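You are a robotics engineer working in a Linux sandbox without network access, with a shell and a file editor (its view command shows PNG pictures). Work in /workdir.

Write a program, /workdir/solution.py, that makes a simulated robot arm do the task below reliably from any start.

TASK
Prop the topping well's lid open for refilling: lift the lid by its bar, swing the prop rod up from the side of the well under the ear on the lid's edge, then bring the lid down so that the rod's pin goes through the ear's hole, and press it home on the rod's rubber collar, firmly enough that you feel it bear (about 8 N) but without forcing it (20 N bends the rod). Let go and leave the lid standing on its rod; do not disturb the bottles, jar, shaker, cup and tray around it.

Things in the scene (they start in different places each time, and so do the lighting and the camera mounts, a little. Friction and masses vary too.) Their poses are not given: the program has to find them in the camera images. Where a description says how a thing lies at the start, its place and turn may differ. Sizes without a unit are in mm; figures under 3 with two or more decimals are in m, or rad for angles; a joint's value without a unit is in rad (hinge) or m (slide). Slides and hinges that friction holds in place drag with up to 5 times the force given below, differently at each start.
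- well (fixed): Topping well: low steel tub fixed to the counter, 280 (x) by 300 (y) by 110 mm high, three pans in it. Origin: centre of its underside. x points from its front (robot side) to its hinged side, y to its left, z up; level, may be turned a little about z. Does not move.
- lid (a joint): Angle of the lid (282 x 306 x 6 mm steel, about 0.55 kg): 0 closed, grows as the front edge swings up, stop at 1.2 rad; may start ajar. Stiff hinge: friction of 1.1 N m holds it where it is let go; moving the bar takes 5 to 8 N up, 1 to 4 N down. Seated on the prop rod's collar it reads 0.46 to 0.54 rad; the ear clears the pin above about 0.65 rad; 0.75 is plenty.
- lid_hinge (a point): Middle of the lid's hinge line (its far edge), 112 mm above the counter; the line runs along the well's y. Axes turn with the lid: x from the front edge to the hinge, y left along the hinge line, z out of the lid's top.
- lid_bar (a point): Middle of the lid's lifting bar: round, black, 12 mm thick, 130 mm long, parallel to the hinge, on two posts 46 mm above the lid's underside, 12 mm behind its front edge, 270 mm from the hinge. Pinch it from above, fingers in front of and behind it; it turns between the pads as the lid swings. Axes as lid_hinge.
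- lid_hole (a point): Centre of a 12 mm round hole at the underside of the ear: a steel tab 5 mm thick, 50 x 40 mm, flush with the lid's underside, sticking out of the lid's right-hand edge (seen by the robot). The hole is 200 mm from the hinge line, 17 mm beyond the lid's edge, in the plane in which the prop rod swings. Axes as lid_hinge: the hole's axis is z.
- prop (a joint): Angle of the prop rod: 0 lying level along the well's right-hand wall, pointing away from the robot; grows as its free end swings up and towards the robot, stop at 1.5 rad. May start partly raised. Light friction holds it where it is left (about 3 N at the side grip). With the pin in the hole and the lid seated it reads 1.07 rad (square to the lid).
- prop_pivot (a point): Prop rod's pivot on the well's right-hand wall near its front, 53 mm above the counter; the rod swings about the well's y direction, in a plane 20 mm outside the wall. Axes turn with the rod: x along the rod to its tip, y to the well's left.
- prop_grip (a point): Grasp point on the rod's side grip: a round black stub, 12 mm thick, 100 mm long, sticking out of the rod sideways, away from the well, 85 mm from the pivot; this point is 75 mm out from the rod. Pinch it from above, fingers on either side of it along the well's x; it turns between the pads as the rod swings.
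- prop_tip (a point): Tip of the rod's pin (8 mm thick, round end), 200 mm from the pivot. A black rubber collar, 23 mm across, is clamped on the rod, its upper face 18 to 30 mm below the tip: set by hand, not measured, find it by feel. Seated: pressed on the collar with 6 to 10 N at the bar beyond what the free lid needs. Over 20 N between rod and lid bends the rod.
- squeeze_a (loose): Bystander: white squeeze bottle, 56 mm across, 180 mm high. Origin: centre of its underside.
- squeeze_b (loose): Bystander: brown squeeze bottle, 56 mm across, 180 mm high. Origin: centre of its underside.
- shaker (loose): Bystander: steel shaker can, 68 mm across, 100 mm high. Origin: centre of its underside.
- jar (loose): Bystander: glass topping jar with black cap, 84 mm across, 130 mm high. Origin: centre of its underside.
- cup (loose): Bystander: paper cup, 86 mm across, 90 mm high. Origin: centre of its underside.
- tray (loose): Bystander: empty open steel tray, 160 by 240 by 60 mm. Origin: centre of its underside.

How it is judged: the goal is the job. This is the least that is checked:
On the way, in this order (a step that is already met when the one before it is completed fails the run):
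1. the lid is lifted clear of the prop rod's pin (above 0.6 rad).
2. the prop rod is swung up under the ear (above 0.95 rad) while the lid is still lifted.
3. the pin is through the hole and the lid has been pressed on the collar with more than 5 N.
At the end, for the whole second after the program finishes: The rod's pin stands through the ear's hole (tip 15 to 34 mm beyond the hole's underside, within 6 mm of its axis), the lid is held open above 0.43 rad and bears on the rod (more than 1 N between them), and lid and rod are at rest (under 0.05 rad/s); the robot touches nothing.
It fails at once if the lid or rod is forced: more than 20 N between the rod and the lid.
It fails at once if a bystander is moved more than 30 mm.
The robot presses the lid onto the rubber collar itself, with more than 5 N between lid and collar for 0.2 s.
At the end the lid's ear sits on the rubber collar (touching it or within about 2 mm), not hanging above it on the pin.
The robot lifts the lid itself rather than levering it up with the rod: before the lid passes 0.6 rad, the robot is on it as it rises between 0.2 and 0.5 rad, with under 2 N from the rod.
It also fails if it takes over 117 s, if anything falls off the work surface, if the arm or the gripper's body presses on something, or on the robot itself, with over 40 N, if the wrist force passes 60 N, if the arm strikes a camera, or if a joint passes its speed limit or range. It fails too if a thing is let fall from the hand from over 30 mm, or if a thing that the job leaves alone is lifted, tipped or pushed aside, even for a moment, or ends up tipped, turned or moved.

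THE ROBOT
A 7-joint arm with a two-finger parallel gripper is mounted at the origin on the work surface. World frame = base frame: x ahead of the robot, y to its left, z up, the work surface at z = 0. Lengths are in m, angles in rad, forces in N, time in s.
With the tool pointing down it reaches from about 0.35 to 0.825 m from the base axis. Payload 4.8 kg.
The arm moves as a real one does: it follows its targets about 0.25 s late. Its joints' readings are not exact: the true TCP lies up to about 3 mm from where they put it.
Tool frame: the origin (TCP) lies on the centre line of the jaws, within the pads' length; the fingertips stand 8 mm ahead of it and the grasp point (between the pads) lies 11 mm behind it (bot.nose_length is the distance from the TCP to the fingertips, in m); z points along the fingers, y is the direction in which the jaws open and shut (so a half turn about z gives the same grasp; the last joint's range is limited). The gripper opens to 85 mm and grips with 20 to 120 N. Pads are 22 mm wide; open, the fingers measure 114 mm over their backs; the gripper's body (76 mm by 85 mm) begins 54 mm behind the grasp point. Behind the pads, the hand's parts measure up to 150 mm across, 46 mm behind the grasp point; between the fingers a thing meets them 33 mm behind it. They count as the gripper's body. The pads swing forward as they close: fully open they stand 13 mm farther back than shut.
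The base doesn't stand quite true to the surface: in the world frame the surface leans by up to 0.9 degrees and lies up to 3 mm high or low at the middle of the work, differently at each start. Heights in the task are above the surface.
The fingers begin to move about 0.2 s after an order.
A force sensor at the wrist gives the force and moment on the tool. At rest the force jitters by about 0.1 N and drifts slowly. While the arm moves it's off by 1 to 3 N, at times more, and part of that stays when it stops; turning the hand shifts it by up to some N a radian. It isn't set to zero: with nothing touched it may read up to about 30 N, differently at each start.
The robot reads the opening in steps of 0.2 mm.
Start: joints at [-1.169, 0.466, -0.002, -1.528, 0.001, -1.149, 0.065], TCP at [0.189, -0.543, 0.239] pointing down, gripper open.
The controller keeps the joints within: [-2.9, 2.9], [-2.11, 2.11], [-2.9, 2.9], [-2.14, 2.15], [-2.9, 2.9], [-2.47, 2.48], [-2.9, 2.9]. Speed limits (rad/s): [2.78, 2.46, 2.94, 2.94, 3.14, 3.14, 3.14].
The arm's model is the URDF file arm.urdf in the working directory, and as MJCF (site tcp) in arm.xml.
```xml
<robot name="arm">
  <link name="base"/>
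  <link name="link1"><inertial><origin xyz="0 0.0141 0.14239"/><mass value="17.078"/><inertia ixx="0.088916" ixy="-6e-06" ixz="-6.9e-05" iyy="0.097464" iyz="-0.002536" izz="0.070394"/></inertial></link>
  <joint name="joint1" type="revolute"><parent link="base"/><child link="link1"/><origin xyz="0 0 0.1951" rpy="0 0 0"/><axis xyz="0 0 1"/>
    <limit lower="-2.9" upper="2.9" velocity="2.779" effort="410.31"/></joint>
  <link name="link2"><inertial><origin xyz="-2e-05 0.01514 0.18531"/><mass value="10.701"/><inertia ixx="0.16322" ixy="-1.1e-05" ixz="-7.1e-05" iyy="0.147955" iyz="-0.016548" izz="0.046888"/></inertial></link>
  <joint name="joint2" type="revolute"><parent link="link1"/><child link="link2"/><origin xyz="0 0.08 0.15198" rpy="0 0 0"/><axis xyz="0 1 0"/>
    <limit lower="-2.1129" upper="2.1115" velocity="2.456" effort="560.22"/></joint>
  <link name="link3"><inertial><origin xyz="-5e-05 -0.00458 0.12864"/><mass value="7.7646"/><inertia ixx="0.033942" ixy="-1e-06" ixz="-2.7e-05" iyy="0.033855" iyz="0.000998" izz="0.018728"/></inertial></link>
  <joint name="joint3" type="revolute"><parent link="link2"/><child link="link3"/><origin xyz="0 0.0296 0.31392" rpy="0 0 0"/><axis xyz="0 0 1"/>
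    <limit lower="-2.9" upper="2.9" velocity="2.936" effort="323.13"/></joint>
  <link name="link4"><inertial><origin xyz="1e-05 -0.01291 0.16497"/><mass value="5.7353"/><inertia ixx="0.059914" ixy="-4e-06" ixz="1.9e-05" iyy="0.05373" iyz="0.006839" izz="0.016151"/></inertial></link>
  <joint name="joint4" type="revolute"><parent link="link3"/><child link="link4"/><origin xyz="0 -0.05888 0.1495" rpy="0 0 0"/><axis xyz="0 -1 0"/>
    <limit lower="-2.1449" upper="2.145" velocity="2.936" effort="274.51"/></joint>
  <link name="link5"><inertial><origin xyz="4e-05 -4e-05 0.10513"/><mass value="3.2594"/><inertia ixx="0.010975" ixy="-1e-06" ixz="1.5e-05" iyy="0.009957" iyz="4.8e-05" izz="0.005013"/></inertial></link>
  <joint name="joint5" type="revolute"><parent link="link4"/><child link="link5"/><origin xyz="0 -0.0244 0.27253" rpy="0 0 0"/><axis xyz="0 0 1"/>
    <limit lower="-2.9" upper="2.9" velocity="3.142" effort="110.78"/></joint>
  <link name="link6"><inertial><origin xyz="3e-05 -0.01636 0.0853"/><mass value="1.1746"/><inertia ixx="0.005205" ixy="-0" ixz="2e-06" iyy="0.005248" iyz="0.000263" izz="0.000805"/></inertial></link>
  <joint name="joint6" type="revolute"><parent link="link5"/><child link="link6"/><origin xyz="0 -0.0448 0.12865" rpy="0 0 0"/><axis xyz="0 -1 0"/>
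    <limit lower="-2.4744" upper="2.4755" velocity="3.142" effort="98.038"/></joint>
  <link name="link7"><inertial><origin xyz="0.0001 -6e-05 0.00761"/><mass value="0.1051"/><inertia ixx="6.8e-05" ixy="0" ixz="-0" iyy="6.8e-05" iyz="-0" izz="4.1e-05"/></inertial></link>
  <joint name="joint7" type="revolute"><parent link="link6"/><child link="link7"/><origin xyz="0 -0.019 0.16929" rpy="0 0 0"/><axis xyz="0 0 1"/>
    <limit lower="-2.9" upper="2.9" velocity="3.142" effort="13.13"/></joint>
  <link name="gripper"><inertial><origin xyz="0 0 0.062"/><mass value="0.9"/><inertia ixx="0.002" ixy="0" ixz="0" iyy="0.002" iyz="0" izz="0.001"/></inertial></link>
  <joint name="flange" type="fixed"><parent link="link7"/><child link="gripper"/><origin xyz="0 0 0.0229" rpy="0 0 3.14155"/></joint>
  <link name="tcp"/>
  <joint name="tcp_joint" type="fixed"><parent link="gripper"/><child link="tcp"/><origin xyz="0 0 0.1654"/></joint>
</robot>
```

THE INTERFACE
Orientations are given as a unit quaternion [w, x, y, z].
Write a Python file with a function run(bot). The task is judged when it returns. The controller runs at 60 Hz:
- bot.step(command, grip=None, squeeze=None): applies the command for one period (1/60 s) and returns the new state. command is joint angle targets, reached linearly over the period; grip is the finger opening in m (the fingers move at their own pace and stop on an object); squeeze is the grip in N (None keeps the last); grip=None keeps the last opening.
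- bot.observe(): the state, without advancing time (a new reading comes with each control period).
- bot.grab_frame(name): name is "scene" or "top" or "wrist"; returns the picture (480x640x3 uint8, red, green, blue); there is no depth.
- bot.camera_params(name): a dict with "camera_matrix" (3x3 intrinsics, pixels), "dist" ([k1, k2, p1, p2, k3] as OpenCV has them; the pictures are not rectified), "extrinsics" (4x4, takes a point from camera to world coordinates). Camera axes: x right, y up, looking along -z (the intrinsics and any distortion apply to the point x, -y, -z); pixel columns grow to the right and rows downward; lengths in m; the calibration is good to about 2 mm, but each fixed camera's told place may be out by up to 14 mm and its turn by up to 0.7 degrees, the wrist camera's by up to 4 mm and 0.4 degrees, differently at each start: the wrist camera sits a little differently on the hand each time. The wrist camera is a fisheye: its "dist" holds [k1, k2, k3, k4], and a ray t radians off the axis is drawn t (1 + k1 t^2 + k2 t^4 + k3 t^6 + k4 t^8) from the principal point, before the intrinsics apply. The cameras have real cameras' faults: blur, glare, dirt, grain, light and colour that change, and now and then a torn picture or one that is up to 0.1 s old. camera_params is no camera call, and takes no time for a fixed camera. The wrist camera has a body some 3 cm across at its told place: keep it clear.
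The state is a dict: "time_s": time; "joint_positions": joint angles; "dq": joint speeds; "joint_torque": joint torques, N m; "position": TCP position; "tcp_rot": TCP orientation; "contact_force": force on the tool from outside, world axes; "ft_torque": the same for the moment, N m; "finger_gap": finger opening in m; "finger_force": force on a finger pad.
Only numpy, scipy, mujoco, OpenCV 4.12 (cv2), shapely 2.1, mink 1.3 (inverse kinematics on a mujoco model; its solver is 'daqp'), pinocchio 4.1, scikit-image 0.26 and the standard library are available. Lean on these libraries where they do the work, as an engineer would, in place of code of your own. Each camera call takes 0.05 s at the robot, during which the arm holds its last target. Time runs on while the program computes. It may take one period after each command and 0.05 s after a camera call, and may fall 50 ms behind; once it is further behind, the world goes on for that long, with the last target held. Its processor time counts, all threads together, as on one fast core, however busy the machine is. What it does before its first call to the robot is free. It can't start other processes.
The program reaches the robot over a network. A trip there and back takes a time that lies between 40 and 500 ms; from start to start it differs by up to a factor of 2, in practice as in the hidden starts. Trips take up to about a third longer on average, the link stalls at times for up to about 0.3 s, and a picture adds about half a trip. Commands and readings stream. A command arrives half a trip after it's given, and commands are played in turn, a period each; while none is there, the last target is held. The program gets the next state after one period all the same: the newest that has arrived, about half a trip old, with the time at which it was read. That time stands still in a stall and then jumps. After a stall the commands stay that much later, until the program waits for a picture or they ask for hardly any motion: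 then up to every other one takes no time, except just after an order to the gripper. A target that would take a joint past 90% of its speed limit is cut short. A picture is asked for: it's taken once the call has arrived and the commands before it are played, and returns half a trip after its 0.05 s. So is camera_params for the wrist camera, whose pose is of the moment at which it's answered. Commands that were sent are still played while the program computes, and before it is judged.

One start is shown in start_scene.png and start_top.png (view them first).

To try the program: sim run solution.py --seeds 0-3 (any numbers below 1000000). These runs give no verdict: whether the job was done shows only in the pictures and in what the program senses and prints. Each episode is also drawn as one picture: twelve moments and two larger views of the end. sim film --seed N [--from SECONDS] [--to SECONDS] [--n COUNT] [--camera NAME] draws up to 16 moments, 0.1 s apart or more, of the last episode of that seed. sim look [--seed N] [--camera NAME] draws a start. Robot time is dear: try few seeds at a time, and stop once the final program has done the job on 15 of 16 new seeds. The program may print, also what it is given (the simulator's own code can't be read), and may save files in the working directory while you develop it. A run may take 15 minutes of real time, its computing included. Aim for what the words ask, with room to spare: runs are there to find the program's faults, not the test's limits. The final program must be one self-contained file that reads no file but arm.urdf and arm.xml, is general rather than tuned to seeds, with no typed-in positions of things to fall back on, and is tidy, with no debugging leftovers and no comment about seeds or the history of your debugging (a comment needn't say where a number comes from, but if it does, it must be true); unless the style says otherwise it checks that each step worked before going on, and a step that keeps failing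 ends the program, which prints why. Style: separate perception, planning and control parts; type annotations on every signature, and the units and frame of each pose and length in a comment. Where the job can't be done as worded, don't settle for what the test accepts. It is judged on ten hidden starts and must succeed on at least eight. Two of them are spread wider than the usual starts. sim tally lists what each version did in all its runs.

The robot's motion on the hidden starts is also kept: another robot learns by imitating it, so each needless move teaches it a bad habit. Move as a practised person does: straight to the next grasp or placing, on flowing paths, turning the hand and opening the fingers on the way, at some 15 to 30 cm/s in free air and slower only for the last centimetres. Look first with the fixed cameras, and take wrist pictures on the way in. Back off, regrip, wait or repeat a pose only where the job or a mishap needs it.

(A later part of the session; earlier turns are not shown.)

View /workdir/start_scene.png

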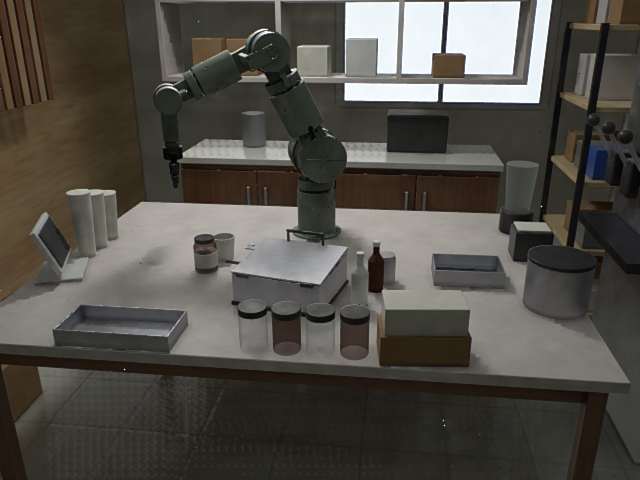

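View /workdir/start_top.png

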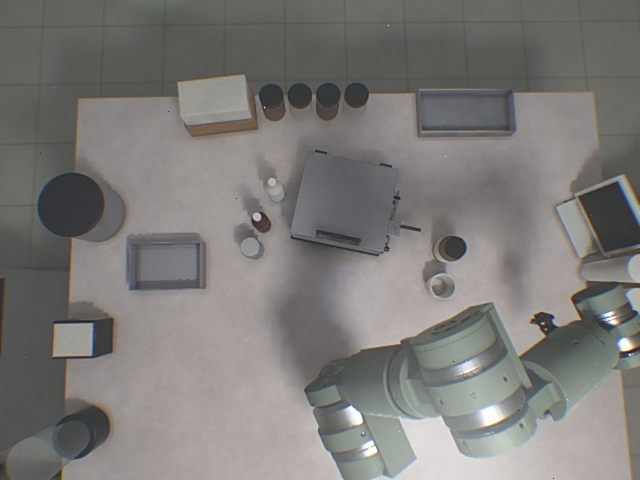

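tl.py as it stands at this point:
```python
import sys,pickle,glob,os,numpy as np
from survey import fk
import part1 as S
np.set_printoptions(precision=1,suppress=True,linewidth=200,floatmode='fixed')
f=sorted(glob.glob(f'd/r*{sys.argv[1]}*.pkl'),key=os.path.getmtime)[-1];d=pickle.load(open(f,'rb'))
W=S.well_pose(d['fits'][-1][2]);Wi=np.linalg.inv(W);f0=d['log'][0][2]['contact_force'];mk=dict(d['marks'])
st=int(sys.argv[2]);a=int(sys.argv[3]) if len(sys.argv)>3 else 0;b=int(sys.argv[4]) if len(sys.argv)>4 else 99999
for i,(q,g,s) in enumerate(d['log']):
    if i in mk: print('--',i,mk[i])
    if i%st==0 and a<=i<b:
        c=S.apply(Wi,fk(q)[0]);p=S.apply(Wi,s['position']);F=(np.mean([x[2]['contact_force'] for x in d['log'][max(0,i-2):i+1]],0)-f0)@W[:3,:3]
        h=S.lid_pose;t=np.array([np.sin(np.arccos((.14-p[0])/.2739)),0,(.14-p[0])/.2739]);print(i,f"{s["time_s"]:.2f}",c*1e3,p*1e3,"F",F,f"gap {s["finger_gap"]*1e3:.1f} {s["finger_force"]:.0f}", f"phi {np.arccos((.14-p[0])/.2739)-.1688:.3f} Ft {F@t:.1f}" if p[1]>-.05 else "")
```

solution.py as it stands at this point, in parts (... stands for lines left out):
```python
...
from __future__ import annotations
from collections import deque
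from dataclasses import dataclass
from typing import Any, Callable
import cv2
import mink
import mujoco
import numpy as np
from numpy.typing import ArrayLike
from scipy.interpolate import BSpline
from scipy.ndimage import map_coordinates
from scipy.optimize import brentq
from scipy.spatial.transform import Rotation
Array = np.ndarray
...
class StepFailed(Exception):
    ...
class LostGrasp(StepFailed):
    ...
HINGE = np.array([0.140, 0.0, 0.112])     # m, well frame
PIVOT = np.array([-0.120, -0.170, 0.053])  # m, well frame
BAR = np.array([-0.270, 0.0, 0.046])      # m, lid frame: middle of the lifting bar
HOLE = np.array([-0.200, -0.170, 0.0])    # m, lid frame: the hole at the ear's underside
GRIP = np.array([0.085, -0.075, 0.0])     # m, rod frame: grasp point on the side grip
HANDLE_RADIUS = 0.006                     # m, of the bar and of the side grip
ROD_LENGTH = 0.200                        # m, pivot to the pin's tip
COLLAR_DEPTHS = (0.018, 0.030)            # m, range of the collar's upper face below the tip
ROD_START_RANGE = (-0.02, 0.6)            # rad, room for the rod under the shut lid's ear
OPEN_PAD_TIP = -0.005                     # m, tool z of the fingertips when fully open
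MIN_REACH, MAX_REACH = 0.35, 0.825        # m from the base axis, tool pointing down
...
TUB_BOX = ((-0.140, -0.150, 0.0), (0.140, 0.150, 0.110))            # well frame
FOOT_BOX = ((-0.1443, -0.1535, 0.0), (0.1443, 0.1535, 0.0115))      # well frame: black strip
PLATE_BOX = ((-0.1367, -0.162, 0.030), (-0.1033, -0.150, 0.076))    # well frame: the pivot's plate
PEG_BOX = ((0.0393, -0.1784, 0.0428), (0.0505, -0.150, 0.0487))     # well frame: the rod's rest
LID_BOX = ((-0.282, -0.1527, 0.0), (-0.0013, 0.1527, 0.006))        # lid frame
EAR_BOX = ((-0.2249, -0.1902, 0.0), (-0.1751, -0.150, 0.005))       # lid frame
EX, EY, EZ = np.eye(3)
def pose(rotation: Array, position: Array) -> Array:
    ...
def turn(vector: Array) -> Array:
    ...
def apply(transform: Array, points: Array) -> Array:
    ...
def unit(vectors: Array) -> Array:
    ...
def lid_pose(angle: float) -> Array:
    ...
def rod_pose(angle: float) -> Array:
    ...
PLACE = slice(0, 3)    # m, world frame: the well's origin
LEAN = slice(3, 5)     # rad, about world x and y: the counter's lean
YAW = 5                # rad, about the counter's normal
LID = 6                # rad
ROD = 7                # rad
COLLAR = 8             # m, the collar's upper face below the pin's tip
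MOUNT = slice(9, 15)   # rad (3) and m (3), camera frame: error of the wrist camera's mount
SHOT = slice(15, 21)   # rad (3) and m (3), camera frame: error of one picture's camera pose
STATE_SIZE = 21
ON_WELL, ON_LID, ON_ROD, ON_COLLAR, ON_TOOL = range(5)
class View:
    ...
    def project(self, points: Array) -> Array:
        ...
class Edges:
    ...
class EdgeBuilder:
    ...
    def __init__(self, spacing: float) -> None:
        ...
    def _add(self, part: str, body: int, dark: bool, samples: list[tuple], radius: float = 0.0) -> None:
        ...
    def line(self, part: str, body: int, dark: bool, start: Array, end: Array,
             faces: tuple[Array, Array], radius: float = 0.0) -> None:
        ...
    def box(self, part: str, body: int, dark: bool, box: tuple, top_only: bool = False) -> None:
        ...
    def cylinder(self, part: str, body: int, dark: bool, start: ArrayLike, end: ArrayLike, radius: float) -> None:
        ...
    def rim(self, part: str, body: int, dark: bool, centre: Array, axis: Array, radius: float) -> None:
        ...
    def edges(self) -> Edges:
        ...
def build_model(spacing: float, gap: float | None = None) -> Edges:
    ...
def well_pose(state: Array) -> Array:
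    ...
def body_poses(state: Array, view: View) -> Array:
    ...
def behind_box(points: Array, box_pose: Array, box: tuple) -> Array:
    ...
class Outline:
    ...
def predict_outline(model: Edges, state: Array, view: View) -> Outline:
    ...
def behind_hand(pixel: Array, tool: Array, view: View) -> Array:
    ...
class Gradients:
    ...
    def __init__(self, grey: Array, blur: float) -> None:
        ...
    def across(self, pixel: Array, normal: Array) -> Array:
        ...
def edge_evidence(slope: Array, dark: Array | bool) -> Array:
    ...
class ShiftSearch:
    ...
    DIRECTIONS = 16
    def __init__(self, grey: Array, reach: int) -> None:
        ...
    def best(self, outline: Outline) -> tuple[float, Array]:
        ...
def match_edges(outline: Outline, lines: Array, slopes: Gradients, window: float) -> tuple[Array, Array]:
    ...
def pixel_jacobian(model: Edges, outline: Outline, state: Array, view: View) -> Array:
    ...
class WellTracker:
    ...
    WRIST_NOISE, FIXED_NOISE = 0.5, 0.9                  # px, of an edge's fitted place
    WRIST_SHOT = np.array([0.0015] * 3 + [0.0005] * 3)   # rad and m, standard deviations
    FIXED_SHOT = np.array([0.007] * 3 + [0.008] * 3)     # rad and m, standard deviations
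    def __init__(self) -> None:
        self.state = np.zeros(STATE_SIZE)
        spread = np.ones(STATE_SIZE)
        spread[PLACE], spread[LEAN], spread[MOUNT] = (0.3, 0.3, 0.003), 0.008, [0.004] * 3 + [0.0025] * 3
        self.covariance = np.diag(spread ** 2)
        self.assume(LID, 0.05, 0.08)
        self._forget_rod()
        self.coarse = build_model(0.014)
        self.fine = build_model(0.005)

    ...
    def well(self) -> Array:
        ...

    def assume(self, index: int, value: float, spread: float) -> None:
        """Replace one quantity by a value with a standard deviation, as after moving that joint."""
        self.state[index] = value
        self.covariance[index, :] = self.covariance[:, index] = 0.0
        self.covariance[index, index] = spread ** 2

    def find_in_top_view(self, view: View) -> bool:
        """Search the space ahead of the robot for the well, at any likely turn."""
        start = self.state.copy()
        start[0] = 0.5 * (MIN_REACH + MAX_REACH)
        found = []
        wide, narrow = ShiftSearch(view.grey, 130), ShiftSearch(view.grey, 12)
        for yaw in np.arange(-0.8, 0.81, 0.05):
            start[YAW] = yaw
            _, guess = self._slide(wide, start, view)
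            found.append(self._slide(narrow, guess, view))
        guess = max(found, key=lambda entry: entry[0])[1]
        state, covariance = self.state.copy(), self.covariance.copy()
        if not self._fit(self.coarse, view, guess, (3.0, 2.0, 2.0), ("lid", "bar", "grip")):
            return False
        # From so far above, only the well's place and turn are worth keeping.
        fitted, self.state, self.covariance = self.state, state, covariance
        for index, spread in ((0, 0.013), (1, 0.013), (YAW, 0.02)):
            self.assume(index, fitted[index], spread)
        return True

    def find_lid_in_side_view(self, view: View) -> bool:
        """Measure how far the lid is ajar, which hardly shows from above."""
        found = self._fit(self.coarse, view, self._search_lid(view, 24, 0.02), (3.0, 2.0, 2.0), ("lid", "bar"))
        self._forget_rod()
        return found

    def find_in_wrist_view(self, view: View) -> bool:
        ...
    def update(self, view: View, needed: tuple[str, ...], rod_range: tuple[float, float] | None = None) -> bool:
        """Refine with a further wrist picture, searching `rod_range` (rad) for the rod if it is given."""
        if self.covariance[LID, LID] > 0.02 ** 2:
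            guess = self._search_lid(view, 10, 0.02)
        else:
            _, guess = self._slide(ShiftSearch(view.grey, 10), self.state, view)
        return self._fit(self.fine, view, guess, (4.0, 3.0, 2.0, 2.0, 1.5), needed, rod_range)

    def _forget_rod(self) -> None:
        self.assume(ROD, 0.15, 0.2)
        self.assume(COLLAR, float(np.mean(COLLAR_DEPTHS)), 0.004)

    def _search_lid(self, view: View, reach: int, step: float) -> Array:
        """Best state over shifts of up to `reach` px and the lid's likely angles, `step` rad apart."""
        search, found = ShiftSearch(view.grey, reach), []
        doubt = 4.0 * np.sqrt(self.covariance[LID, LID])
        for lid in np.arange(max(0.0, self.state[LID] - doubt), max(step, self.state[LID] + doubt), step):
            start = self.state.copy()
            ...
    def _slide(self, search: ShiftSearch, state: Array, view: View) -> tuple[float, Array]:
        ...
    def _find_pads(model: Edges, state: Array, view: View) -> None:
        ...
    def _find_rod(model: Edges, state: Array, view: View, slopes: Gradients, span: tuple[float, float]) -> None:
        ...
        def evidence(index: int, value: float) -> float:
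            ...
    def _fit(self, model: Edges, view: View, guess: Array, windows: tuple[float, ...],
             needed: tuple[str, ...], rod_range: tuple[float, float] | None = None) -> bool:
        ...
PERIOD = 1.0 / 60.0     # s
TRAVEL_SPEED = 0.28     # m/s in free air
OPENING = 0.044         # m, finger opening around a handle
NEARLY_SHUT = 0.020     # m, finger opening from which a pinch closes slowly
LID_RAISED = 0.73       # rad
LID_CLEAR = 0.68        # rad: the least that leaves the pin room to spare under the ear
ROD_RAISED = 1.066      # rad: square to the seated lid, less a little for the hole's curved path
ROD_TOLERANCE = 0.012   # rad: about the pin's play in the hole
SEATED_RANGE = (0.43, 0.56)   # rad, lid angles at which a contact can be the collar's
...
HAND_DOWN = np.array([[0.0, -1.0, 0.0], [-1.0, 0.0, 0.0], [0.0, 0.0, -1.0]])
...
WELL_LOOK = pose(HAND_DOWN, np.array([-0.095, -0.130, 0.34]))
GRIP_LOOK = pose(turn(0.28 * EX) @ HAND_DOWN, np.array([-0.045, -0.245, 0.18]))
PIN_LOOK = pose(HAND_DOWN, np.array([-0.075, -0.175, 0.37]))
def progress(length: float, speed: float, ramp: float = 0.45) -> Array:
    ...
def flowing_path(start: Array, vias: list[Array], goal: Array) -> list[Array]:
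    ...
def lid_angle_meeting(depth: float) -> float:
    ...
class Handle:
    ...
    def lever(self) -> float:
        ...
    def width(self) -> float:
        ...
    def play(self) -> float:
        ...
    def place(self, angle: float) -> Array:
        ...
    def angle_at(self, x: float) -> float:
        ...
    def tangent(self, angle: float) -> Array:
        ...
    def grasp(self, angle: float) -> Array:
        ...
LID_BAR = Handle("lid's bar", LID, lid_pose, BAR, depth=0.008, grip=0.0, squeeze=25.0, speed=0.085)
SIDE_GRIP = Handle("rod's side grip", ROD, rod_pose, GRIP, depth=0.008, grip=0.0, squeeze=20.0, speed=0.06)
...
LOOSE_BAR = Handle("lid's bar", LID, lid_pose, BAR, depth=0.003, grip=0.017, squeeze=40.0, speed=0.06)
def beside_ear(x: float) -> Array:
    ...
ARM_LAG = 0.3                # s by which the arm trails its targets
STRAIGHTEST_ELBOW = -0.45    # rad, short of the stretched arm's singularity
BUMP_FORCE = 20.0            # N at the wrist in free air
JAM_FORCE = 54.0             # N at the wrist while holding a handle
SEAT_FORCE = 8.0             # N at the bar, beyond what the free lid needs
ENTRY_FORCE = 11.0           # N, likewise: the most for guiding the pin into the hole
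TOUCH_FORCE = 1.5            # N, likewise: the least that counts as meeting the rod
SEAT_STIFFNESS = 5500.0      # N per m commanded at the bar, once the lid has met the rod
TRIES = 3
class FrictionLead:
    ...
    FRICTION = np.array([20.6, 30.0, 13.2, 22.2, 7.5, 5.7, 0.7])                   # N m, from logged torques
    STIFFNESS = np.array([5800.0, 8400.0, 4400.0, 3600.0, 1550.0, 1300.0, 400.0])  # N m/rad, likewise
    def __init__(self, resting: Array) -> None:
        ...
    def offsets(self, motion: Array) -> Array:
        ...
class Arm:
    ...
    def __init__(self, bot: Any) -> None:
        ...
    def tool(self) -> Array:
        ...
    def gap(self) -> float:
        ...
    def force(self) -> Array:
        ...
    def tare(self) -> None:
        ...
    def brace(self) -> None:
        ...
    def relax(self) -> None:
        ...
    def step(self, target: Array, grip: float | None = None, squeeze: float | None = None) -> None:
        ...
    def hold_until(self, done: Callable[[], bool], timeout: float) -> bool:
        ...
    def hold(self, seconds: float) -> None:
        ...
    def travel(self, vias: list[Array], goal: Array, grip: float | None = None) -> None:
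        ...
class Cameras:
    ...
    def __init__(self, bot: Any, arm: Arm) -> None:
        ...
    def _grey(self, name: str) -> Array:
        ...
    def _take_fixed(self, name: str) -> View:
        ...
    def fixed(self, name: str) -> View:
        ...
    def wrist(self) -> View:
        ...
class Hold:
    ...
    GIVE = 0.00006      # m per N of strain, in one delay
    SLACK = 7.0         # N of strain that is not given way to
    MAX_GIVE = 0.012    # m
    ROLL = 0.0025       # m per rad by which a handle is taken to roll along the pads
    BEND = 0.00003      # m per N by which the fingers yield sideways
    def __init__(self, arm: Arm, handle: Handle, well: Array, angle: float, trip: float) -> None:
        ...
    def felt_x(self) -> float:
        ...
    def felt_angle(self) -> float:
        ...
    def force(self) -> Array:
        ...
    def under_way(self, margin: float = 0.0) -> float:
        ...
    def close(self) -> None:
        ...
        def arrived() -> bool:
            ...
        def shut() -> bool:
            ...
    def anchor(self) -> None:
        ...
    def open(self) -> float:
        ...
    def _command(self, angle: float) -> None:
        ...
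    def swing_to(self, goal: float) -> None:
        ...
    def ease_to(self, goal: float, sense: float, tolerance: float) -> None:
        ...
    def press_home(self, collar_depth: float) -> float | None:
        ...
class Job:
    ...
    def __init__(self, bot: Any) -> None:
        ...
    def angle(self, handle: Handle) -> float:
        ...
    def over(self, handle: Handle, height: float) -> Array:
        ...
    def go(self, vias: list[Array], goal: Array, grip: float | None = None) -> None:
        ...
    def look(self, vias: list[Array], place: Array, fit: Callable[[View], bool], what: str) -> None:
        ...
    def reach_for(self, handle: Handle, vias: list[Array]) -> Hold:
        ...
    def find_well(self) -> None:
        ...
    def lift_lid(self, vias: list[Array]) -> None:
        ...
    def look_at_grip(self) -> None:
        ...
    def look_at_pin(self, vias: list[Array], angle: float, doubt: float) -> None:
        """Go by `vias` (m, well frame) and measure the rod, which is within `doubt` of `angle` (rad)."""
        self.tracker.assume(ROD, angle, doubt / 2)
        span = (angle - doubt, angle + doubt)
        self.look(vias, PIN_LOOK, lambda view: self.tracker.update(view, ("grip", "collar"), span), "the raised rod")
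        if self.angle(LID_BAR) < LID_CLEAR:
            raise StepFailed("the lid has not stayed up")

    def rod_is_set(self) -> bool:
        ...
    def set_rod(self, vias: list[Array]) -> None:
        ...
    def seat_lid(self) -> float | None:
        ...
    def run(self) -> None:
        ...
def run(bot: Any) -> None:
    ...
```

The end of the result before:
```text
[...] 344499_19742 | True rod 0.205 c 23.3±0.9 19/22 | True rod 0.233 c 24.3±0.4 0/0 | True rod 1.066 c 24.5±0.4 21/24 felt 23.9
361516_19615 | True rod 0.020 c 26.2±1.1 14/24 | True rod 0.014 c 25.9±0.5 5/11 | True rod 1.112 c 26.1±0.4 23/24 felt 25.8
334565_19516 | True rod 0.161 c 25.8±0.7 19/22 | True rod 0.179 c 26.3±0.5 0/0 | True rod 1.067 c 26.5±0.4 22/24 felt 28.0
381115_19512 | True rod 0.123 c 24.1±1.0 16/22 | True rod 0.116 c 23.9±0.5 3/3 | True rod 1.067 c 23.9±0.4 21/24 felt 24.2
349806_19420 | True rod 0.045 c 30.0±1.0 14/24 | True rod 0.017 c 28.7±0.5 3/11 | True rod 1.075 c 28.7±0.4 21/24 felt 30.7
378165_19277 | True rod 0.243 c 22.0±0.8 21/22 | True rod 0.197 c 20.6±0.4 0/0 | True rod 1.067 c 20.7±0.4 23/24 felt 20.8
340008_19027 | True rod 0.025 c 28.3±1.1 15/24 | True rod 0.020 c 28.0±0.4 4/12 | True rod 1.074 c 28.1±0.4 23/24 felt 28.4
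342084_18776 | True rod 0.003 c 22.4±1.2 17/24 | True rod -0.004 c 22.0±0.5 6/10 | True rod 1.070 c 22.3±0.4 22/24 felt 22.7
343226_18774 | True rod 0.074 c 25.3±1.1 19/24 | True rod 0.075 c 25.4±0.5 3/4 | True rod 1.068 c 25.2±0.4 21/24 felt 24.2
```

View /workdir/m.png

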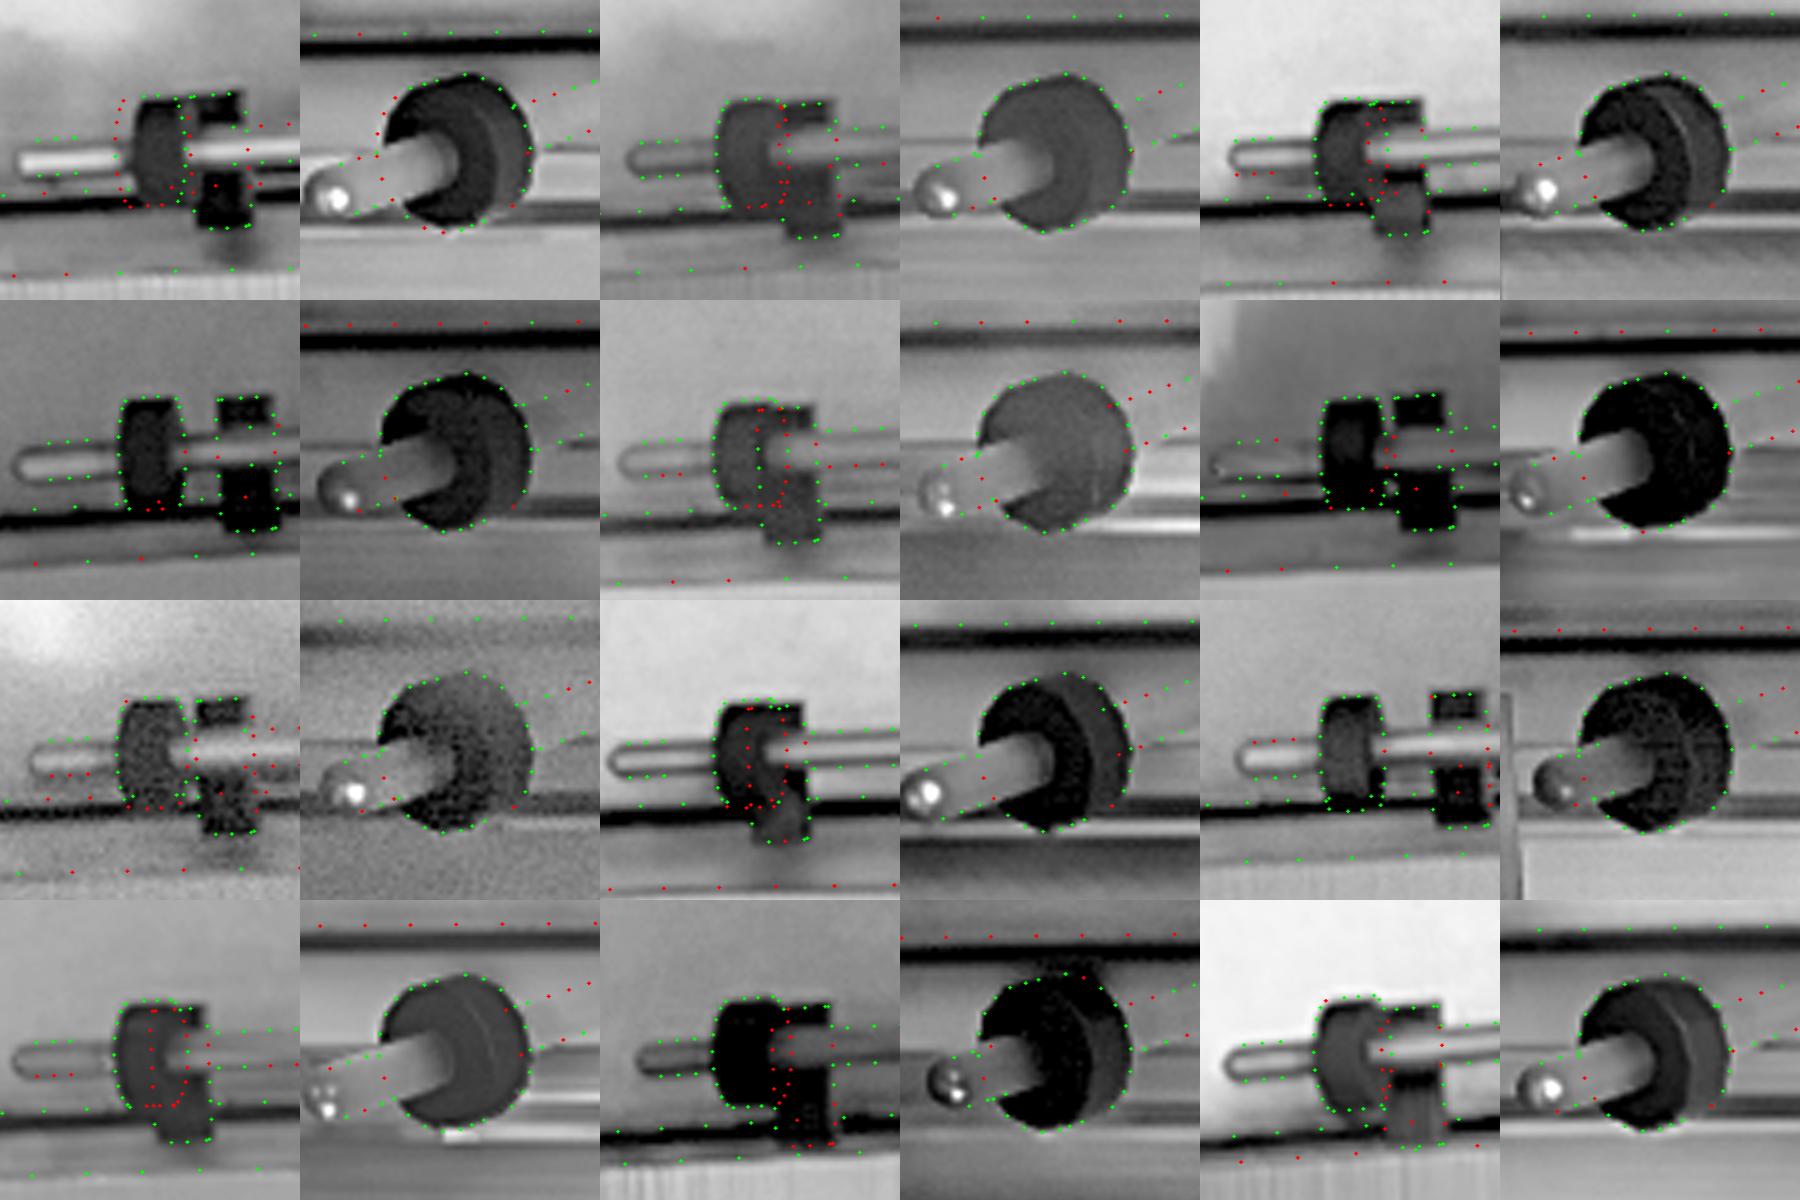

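```bash
cd /workdir; python - <<'E'
s=open('part1.py').read()
old='''    def _forget_rod(self) -> None:
        self.assume(ROD, 0.15, 0.2)
        self.assume(COLLAR, float(np.mean(COLLAR_DEPTHS)), 0.004)

'''
assert old in s
s=s.replace(old,'').replace('self._forget_rod()','self.forget_rod()')
s=s.replace('''    def find_in_top_view(''','''    def forget_rod(self, angle: float = 0.15, spread: float = 0.2) -> None:
        """Measure the rod and its collar afresh, expecting `angle` with the standard deviation `spread` (rad)."""
        self.assume(ROD, angle, spread)
        self.assume(COLLAR, float(np.mean(COLLAR_DEPTHS)), 0.004)

    def find_in_top_view(''')
old='''        return self._fit(self.fine, view, guess, (4.0, 3.0, 2.0, 2.0, 1.5), needed, rod_range)
'''
assert old in s
s=s.replace(old,'''        found = self._fit(self.fine, view, guess, (4.0, 3.0, 2.0, 2.0, 1.5), needed, rod_range)
        if not found:   # the estimate may be at fault rather than the picture
            self.covariance *= 4.0
        return found
''')
open('part1.py','w').write(s)
s=open('part2.py').read()
old='''        self.tracker.assume(ROD, angle, doubt / 2)
'''
assert old in s
s=s.replace(old,'''        self.tracker.forget_rod(angle, doubt / 2)   # lying down, the collar blends with the rod's black rest
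''')
open('part2.py','w').write(s)
E
cat part1.py part2.py > solution.py; awk 'length>120{print FILENAME": "FNR}' solution.py; cat part1.py part2.py devwrap.py > dev.py; sim run dev.py --seeds 107; python sm.py 1
```

```text
seed 107: ran (32.89 s, 0.31 s of it while the program computed)
  peaks (forces smoothed over 0.04 s; joint_speed as a share of its limit): {'wrist_N': 22.1, 'joint_speed': 0.27}
  printed:
      look [ 0.5791  0.0687 -0.0014 -0.0091  0.0041  0.1156  0.0278  0.1239  0.025 ]
      left lid's bar at 0.7304
      look [ 0.5787  0.0694 -0.0017 -0.0085  0.0046  0.1166  0.7274  0.1238  0.0249]
      left rod's side grip at 1.0674
      look [ 0.5784  0.0694 -0.0014 -0.0071  0.0068  0.1171  0.7325  1.0704  0.0292]
      collar predicted 0.4715 trip-delay 30
      left lid's bar at 0.4706
    Done: the lid stands on its rod at 0.471 rad, pressed with 7.2 N.
    log 339227_20015
seed 107 drawn, picture: /workdir/pics/film_42_107.png
1 run
339227_20015 TTTTT | c1.4s 18N s3.0s 18N(r -18..8) | c1.4s 10N s2.0s 14N e0.6s 11N | c1.1s 2N p7.6s |F|22 free 3.0 entry 0.4 peak 7.6 t>5.5 0.8 j4 -1.96
```

```bash
cd /workdir; sim run solution.py --seeds 110-115 | grep -v "printed:"
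```

```text
seed 110: ran (39.99 s, 0.42 s of it while the program computed)
  peaks (forces smoothed over 0.04 s; joint_speed as a share of its limit): {'wrist_N': 19.12, 'joint_speed': 0.27}
    Done: the lid stands on its rod at 0.480 rad, pressed with 8.7 N.
seed 111: ran (35.36 s, 0.36 s of it while the program computed)
  peaks (forces smoothed over 0.04 s; joint_speed as a share of its limit): {'wrist_N': 30.68, 'joint_speed': 0.32}
    Done: the lid stands on its rod at 0.515 rad, pressed with 8.2 N.
seed 112: ran (35.78 s, 0.35 s of it while the program computed)
  peaks (forces smoothed over 0.04 s; joint_speed as a share of its limit): {'wrist_N': 22.96, 'joint_speed': 0.26}
    Done: the lid stands on its rod at 0.509 rad, pressed with 8.8 N.
seed 113: ran (41.58 s, 0.37 s of it while the program computed)
  peaks (forces smoothed over 0.04 s; joint_speed as a share of its limit): {'wrist_N': 27.09, 'joint_speed': 0.27}
    Done: the lid stands on its rod at 0.505 rad, pressed with 9.1 N.
seed 114: ran (35.08 s, 0.35 s of it while the program computed)
  peaks (forces smoothed over 0.04 s; joint_speed as a share of its limit): {'wrist_N': 23.24, 'joint_speed': 0.31}
    Done: the lid stands on its rod at 0.521 rad, pressed with 8.2 N.
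seed 115: ran (38.15 s, 0.32 s of it while the program computed)
  peaks (forces smoothed over 0.04 s; joint_speed as a share of its limit): {'wrist_N': 49.08, 'joint_speed': 0.3}
    Done: the lid stands on its rod at 0.474 rad, pressed with 7.3 N.
seed 110 drawn, picture: /workdir/pics/film_48_110.png
seed 111 drawn, picture: /workdir/pics/film_48_111.png
seed 112 drawn, picture: /workdir/pics/film_48_112.png
seed 113 drawn, picture: /workdir/pics/film_48_113.png
seed 114 drawn, picture: /workdir/pics/film_48_114.png
seed 115 drawn, picture: /workdir/pics/film_48_115.png
6 run
```

```bash
cd /workdir; sim run dev.py --seeds 115; python sm.py 1; python tl.py "" 10 2>/dev/null | sed -n '/close/,/open/p' | head -75
```

```text
seed 115: ran (38.17 s, 0.31 s of it while the program computed)
  peaks (forces smoothed over 0.04 s; joint_speed as a share of its limit): {'wrist_N': 49.08, 'joint_speed': 0.29}
  printed:
      look [ 0.587  -0.0441 -0.0013 -0.0075  0.0015  0.1574  0.0061  0.2004  0.0272]
      left lid's bar at 0.7113
      look [ 0.5863 -0.0452 -0.0019 -0.0093  0.0027  0.1565  0.7083  0.2277  0.0281]
      left rod's side grip at 1.0641
      look [ 0.5864 -0.0452 -0.0015 -0.0085  0.0026  0.1557  0.713   1.0695  0.0281]
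      collar predicted 0.4775 trip-delay 36
      left lid's bar at 0.4730
    Done: the lid stands on its rod at 0.473 rad, pressed with 7.4 N.
    log 331576_20122
seed 115 drawn, picture: /workdir/pics/film_49_115.png
1 run
331576_20122 TTTTT | c1.6s 50N s3.8s 49N(r -37..17) | c1.6s 12N s1.9s 19N e1.7s 19N | c1.3s 2N p9.5s |F|10 free 1.8 entry 0.5 peak 7.8 t>5.5 1.5 j4 -1.95
-- 235 close
240 5.71 [-129.1    0.7  151.7] [-121.0  -16.5  214.1] F [-0.2 -0.2 -0.4] gap 44.0 0 phi 0.139 Ft -0.5
250 5.87 [-129.1    0.7  151.7] [-125.4   -4.5  179.6] F [-0.7  0.1 -1.5] gap 44.0 0 phi 0.080 Ft -1.6
260 6.03 [-129.1    0.7  151.7] [-128.3   -0.4  159.1] F [-0.4  0.1  0.1] gap 44.0 0 phi 0.033 Ft 0.0
270 6.20 [-129.1    0.7  151.7] [-128.3   -0.1  154.6] F [ 0.3  0.3 -0.0] gap 44.0 0 phi 0.034 Ft 0.0
280 6.36 [-129.1    0.7  151.7] [-128.3    0.1  153.7] F [0.0 0.1 0.3] gap 44.0 0 phi 0.034 Ft 0.3
290 6.52 [-129.1    0.7  151.7] [-128.4    0.3  153.4] F [0.0 0.0 0.3] gap 44.0 0 phi 0.031 Ft 0.3
300 6.70 [-129.1    0.7  151.7] [-128.6    0.7  152.6] F [-0.2  0.3 -0.0] gap 21.1 0 phi 0.027 Ft -0.1
310 6.86 [-129.1    0.7  151.7] [-129.3    0.9  151.7] F [-7.2 -0.5  2.0] gap 16.5 6 phi 0.016 Ft 0.7
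320 7.02 [-129.1    0.7  151.7] [-131.2    0.9  150.8] F [-32.6  -0.2  26.4] gap 12.1 18 phi -0.029 Ft 21.6
-- 329 swing_to
330 7.15 [-130.2    0.7  151.9] [-131.6    0.9  150.7] F [-32.9  -0.2  36.5] gap 11.3 25 phi -0.040 Ft 31.9
340 7.38 [-130.9   -0.2  154.1] [-131.6    0.9  150.7] F [-33.0  -0.3  36.4] gap 11.3 25 phi -0.040 Ft 31.9
350 7.47 [-131.9   -0.9  154.3] [-131.6    0.9  150.7] F [-32.9  -0.3  36.5] gap 11.3 25 phi -0.040 Ft 32.0
360 7.71 [-134.3   -1.3  154.7] [-131.8    1.0  150.6] F [-22.9  -2.2  41.0] gap 11.3 25 phi -0.044 Ft 37.8
370 7.87 [-127.9   -2.9  160.1] [-131.9    1.0  150.8] F [-14.6  -4.6  25.7] gap 11.1 24 phi -0.047 Ft 23.7
380 8.04 [-126.0   -0.3  167.4] [-132.0    1.1  151.1] F [ 2.7 -9.5 -0.7] gap 11.1 24 phi -0.052 Ft -0.4
390 8.20 [-123.0    0.9  179.7] [-132.0    1.1  151.3] F [  5.6 -10.4  -8.5] gap 11.1 24 phi -0.051 Ft -7.8
400 8.34 [-119.2    1.5  193.4] [-132.0    1.1  152.2] F [ 10.0 -10.4  -9.4] gap 11.1 24 phi -0.049 Ft -8.2
410 8.53 [-114.7    2.1  206.7] [-130.8    0.8  158.5] F [ 12.9  -1.7 -10.1] gap 11.1 24 phi -0.018 Ft -8.1
420 8.66 [-109.4    2.2  220.1] [-128.9    0.8  166.8] F [  9.9   2.1 -11.2] gap 11.1 24 phi 0.022 Ft -9.1
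430 8.87 [-103.6    2.3  233.2] [-124.7    0.7  182.9] F [  6.2  -0.2 -10.9] gap 11.1 24 phi 0.091 Ft -9.0
440 9.00 [-97.1   2.4 245.9] [-121.4    0.7  193.5] F [ 4.1  0.2 -9.2] gap 11.1 24 phi 0.135 Ft -7.6
450 9.18 [-90.7   2.6 254.7] [-115.7    0.8  208.7] F [ 1.1 -7.6 -9.2] gap 11.1 25 phi 0.197 Ft -8.2
460 9.34 [-82.9   2.7 266.7] [-110.1    0.7  221.9] F [-3.4 -6.3 -7.0] gap 11.1 24 phi 0.252 Ft -7.8
470 9.48 [-74.5   2.8 278.2] [-104.8    0.7  232.7] F [-3.1 -7.0 -7.4] gap 11.1 24 phi 0.296 Ft -8.0
480 9.68 [-65.5   2.8 289.2] [-97.0   0.6 246.9] F [-4.0 -6.7 -6.6] gap 11.1 24 phi 0.356 Ft -7.7
490 9.82 [-56.0   2.9 299.8] [-89.8   0.6 258.6] F [-1.9 -5.3 -8.3] gap 11.1 24 phi 0.406 Ft -8.0
500 10.01 [-46.1   2.9 309.8] [-81.1   0.6 271.2] F [-3.5 -5.5 -6.2] gap 11.1 24 phi 0.463 Ft -7.0
510 10.15 [-37.0   3.0 318.1] [-74.0   0.5 280.5] F [-5.7 -5.7 -4.2] gap 11.1 25 phi 0.505 Ft -6.9
520 10.37 [-31.8   3.0 322.5] [-62.0   0.5 294.5] F [-7.2 -5.4 -4.0] gap 11.1 25 phi 0.573 Ft -7.8
530 10.54 [-30.6   3.0 323.5] [-51.8   0.5 305.0] F [-9.2 -5.4 -0.1] gap 11.1 25 phi 0.626 Ft -6.7
540 10.69 [-30.6   2.9 323.6] [-43.9   0.5 312.5] F [-13.3  -4.5   3.8] gap 11.1 25 phi 0.666 Ft -7.3
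550 10.87 [-30.6   2.9 323.6] [-37.8   0.5 317.9] F [-16.2  -4.1   8.3] gap 11.1 25 phi 0.696 Ft -7.0
-- 557 open
-- 782 close
790 15.25 [ -37.1 -245.0   64.0] [ -40.1 -247.6  110.7] F [ 0.5 -1.1  0.4] gap 44.0 0 
800 15.45 [ -37.1 -245.0   64.0] [ -40.4 -245.1   78.9] F [ 0.9 -0.4 -0.7] gap 44.0 0 
810 15.62 [ -37.1 -245.0   64.0] [ -39.5 -245.1   68.0] F [-0.1  0.8 -0.3] gap 44.0 0 
820 15.79 [ -37.1 -245.0   64.0] [ -37.9 -246.0   65.2] F [ 0.0  0.0 -0.3] gap 44.0 0 
830 15.93 [ -37.1 -245.0   64.0] [ -37.3 -245.6   64.5] F [0.0 0.1 0.2] gap 44.0 0 
840 16.07 [ -37.1 -245.0   64.0] [ -37.1 -245.2   64.2] F [0.1 0.3 0.1] gap 44.0 0 
850 16.27 [ -37.1 -245.0   64.0] [ -37.0 -245.1   64.1] F [ 0.0  0.2 -0.2] gap 20.4 0 
860 16.45 [ -37.1 -245.0   64.0] [ -37.1 -245.0   64.1] F [-0.1  0.2  0.1] gap 17.2 0 
870 16.61 [ -37.1 -245.0   64.0] [ -37.2 -245.0   64.1] F [-1.9  0.4  0.7] gap 12.5 3 
880 16.77 [ -37.1 -245.0   64.0] [ -37.5 -245.1   64.0] F [-3.8  2.6  9.3] gap 11.3 21 
-- 881 swing_to
890 16.95 [ -37.8 -245.1   67.5] [ -37.5 -245.1   64.0] F [-3.9  2.7  9.3] gap 11.3 21 
900 17.12 [ -41.1 -246.8   71.9] [ -37.5 -245.1   64.0] F [-3.8  2.8  9.2] gap 11.3 21 
910 17.29 [ -44.1 -247.7   79.0] [ -37.5 -245.1   64.0] F [-3.9  2.7  9.1] gap 11.3 21 
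920 17.45 [ -47.9 -247.4   88.0] [ -37.5 -245.1   64.0] F [-3.9  2.6  9.2] gap 11.3 21 
930 17.55 [ -52.8 -247.2   96.9] [ -37.7 -245.0   64.6] F [  4.5  -4.6 -13.3] gap 11.3 20 
940 17.78 [ -58.8 -247.0  105.0] [ -40.2 -245.1   73.6] F [ 11.1  -3.1 -12.0] gap 11.3 20 
950 17.93 [ -65.6 -246.8  112.5] [ -43.3 -245.2   81.8] F [ 11.8  -1.1 -11.0] gap 11.3 19 
960 18.05 [ -73.0 -246.6  118.9] [ -46.2 -245.3   88.1] F [ 12.3   0.0 -10.4] gap 11.3 19 
970 18.27 [ -79.0 -246.5  123.2] [ -53.3 -245.4   99.7] F [13.2  1.5 -7.9] gap 11.3 19 
980 18.45 [ -81.3 -246.7  124.8] [ -59.9 -245.5  108.0] F [15.8  2.9 -5.6] gap 11.3 19 
990 18.62 [ -81.6 -246.7  125.0] [ -67.1 -245.6  115.1] F [15.7  3.1 -3.8] gap 11.3 19 
-- 992 ease_to
1000 18.78 [ -81.6 -246.7  125.0] [ -72.5 -245.7  119.7] F [14.7  3.3 -4.1] gap 11.3 19 
1010 18.93 [ -81.6 -246.7  125.0] [ -75.4 -245.7  121.8] F [14.7  3.5 -3.3] gap 11.3 20 
1020 19.12 [ -81.6 -246.7  125.0] [ -76.4 -245.7  122.4] F [16.5  3.3 -0.5] gap 11.3 20 
1030 19.27 [ -82.1 -246.9  125.4] [ -76.6 -245.7  122.5] F [17.3  3.0  0.4] gap 11.3 20 
1040 19.45 [ -82.9 -247.5  126.3] [ -76.6 -245.7  122.6] F [17.4  2.9  0.9] gap 11.3 20 
1050 19.55 [ -83.2 -247.7  126.6] [ -76.7 -245.7  122.6] F [17.6  2.9  0.7] gap 11.3 20 
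1060 19.78 [ -83.2 -247.7  126.6] [ -77.7 -245.7  123.2] F [18.9  2.8  2.7] gap 11.3 20 
1070 19.93 [ -83.2 -247.7  126.6] [ -78.8 -245.7  124.0] F [17.5  2.7  2.1] gap 11.3 20 
1080 20.12 [ -83.2 -247.7  126.6] [ -79.5 -245.7  124.4] F [17.6  2.2  2.1] gap 11.3 20 
1090 20.28 [ -83.2 -247.7  126.6] [ -79.6 -245.7  124.5] F [18.1  2.6  3.1] gap 11.3 20 
-- 1096 open
-- 1312 close
1320 24.55 [-34.1   0.0 320.4] [-39.9 -22.0 361.1] F [0.8 1.8 0.1] gap 44.0 0 phi 0.686 Ft 0.7
1330 24.65 [-34.1   0.0 320.4] [-38.3  -9.1 348.2] F [ 0.7  1.0 -1.0] gap 44.0 0 phi 0.693 Ft -0.1
1340 24.88 [-34.1  -0.0 320.4] [-35.9  -1.7 327.4] F [ 0.5  0.4 -0.3] gap 44.0 0 phi 0.705 Ft 0.2
1350 25.03 [-34.1   0.0 320.4] [-34.8  -1.5 321.6] F [-0.1 -0.1 -0.2] gap 44.0 0 phi 0.710 Ft -0.2
```

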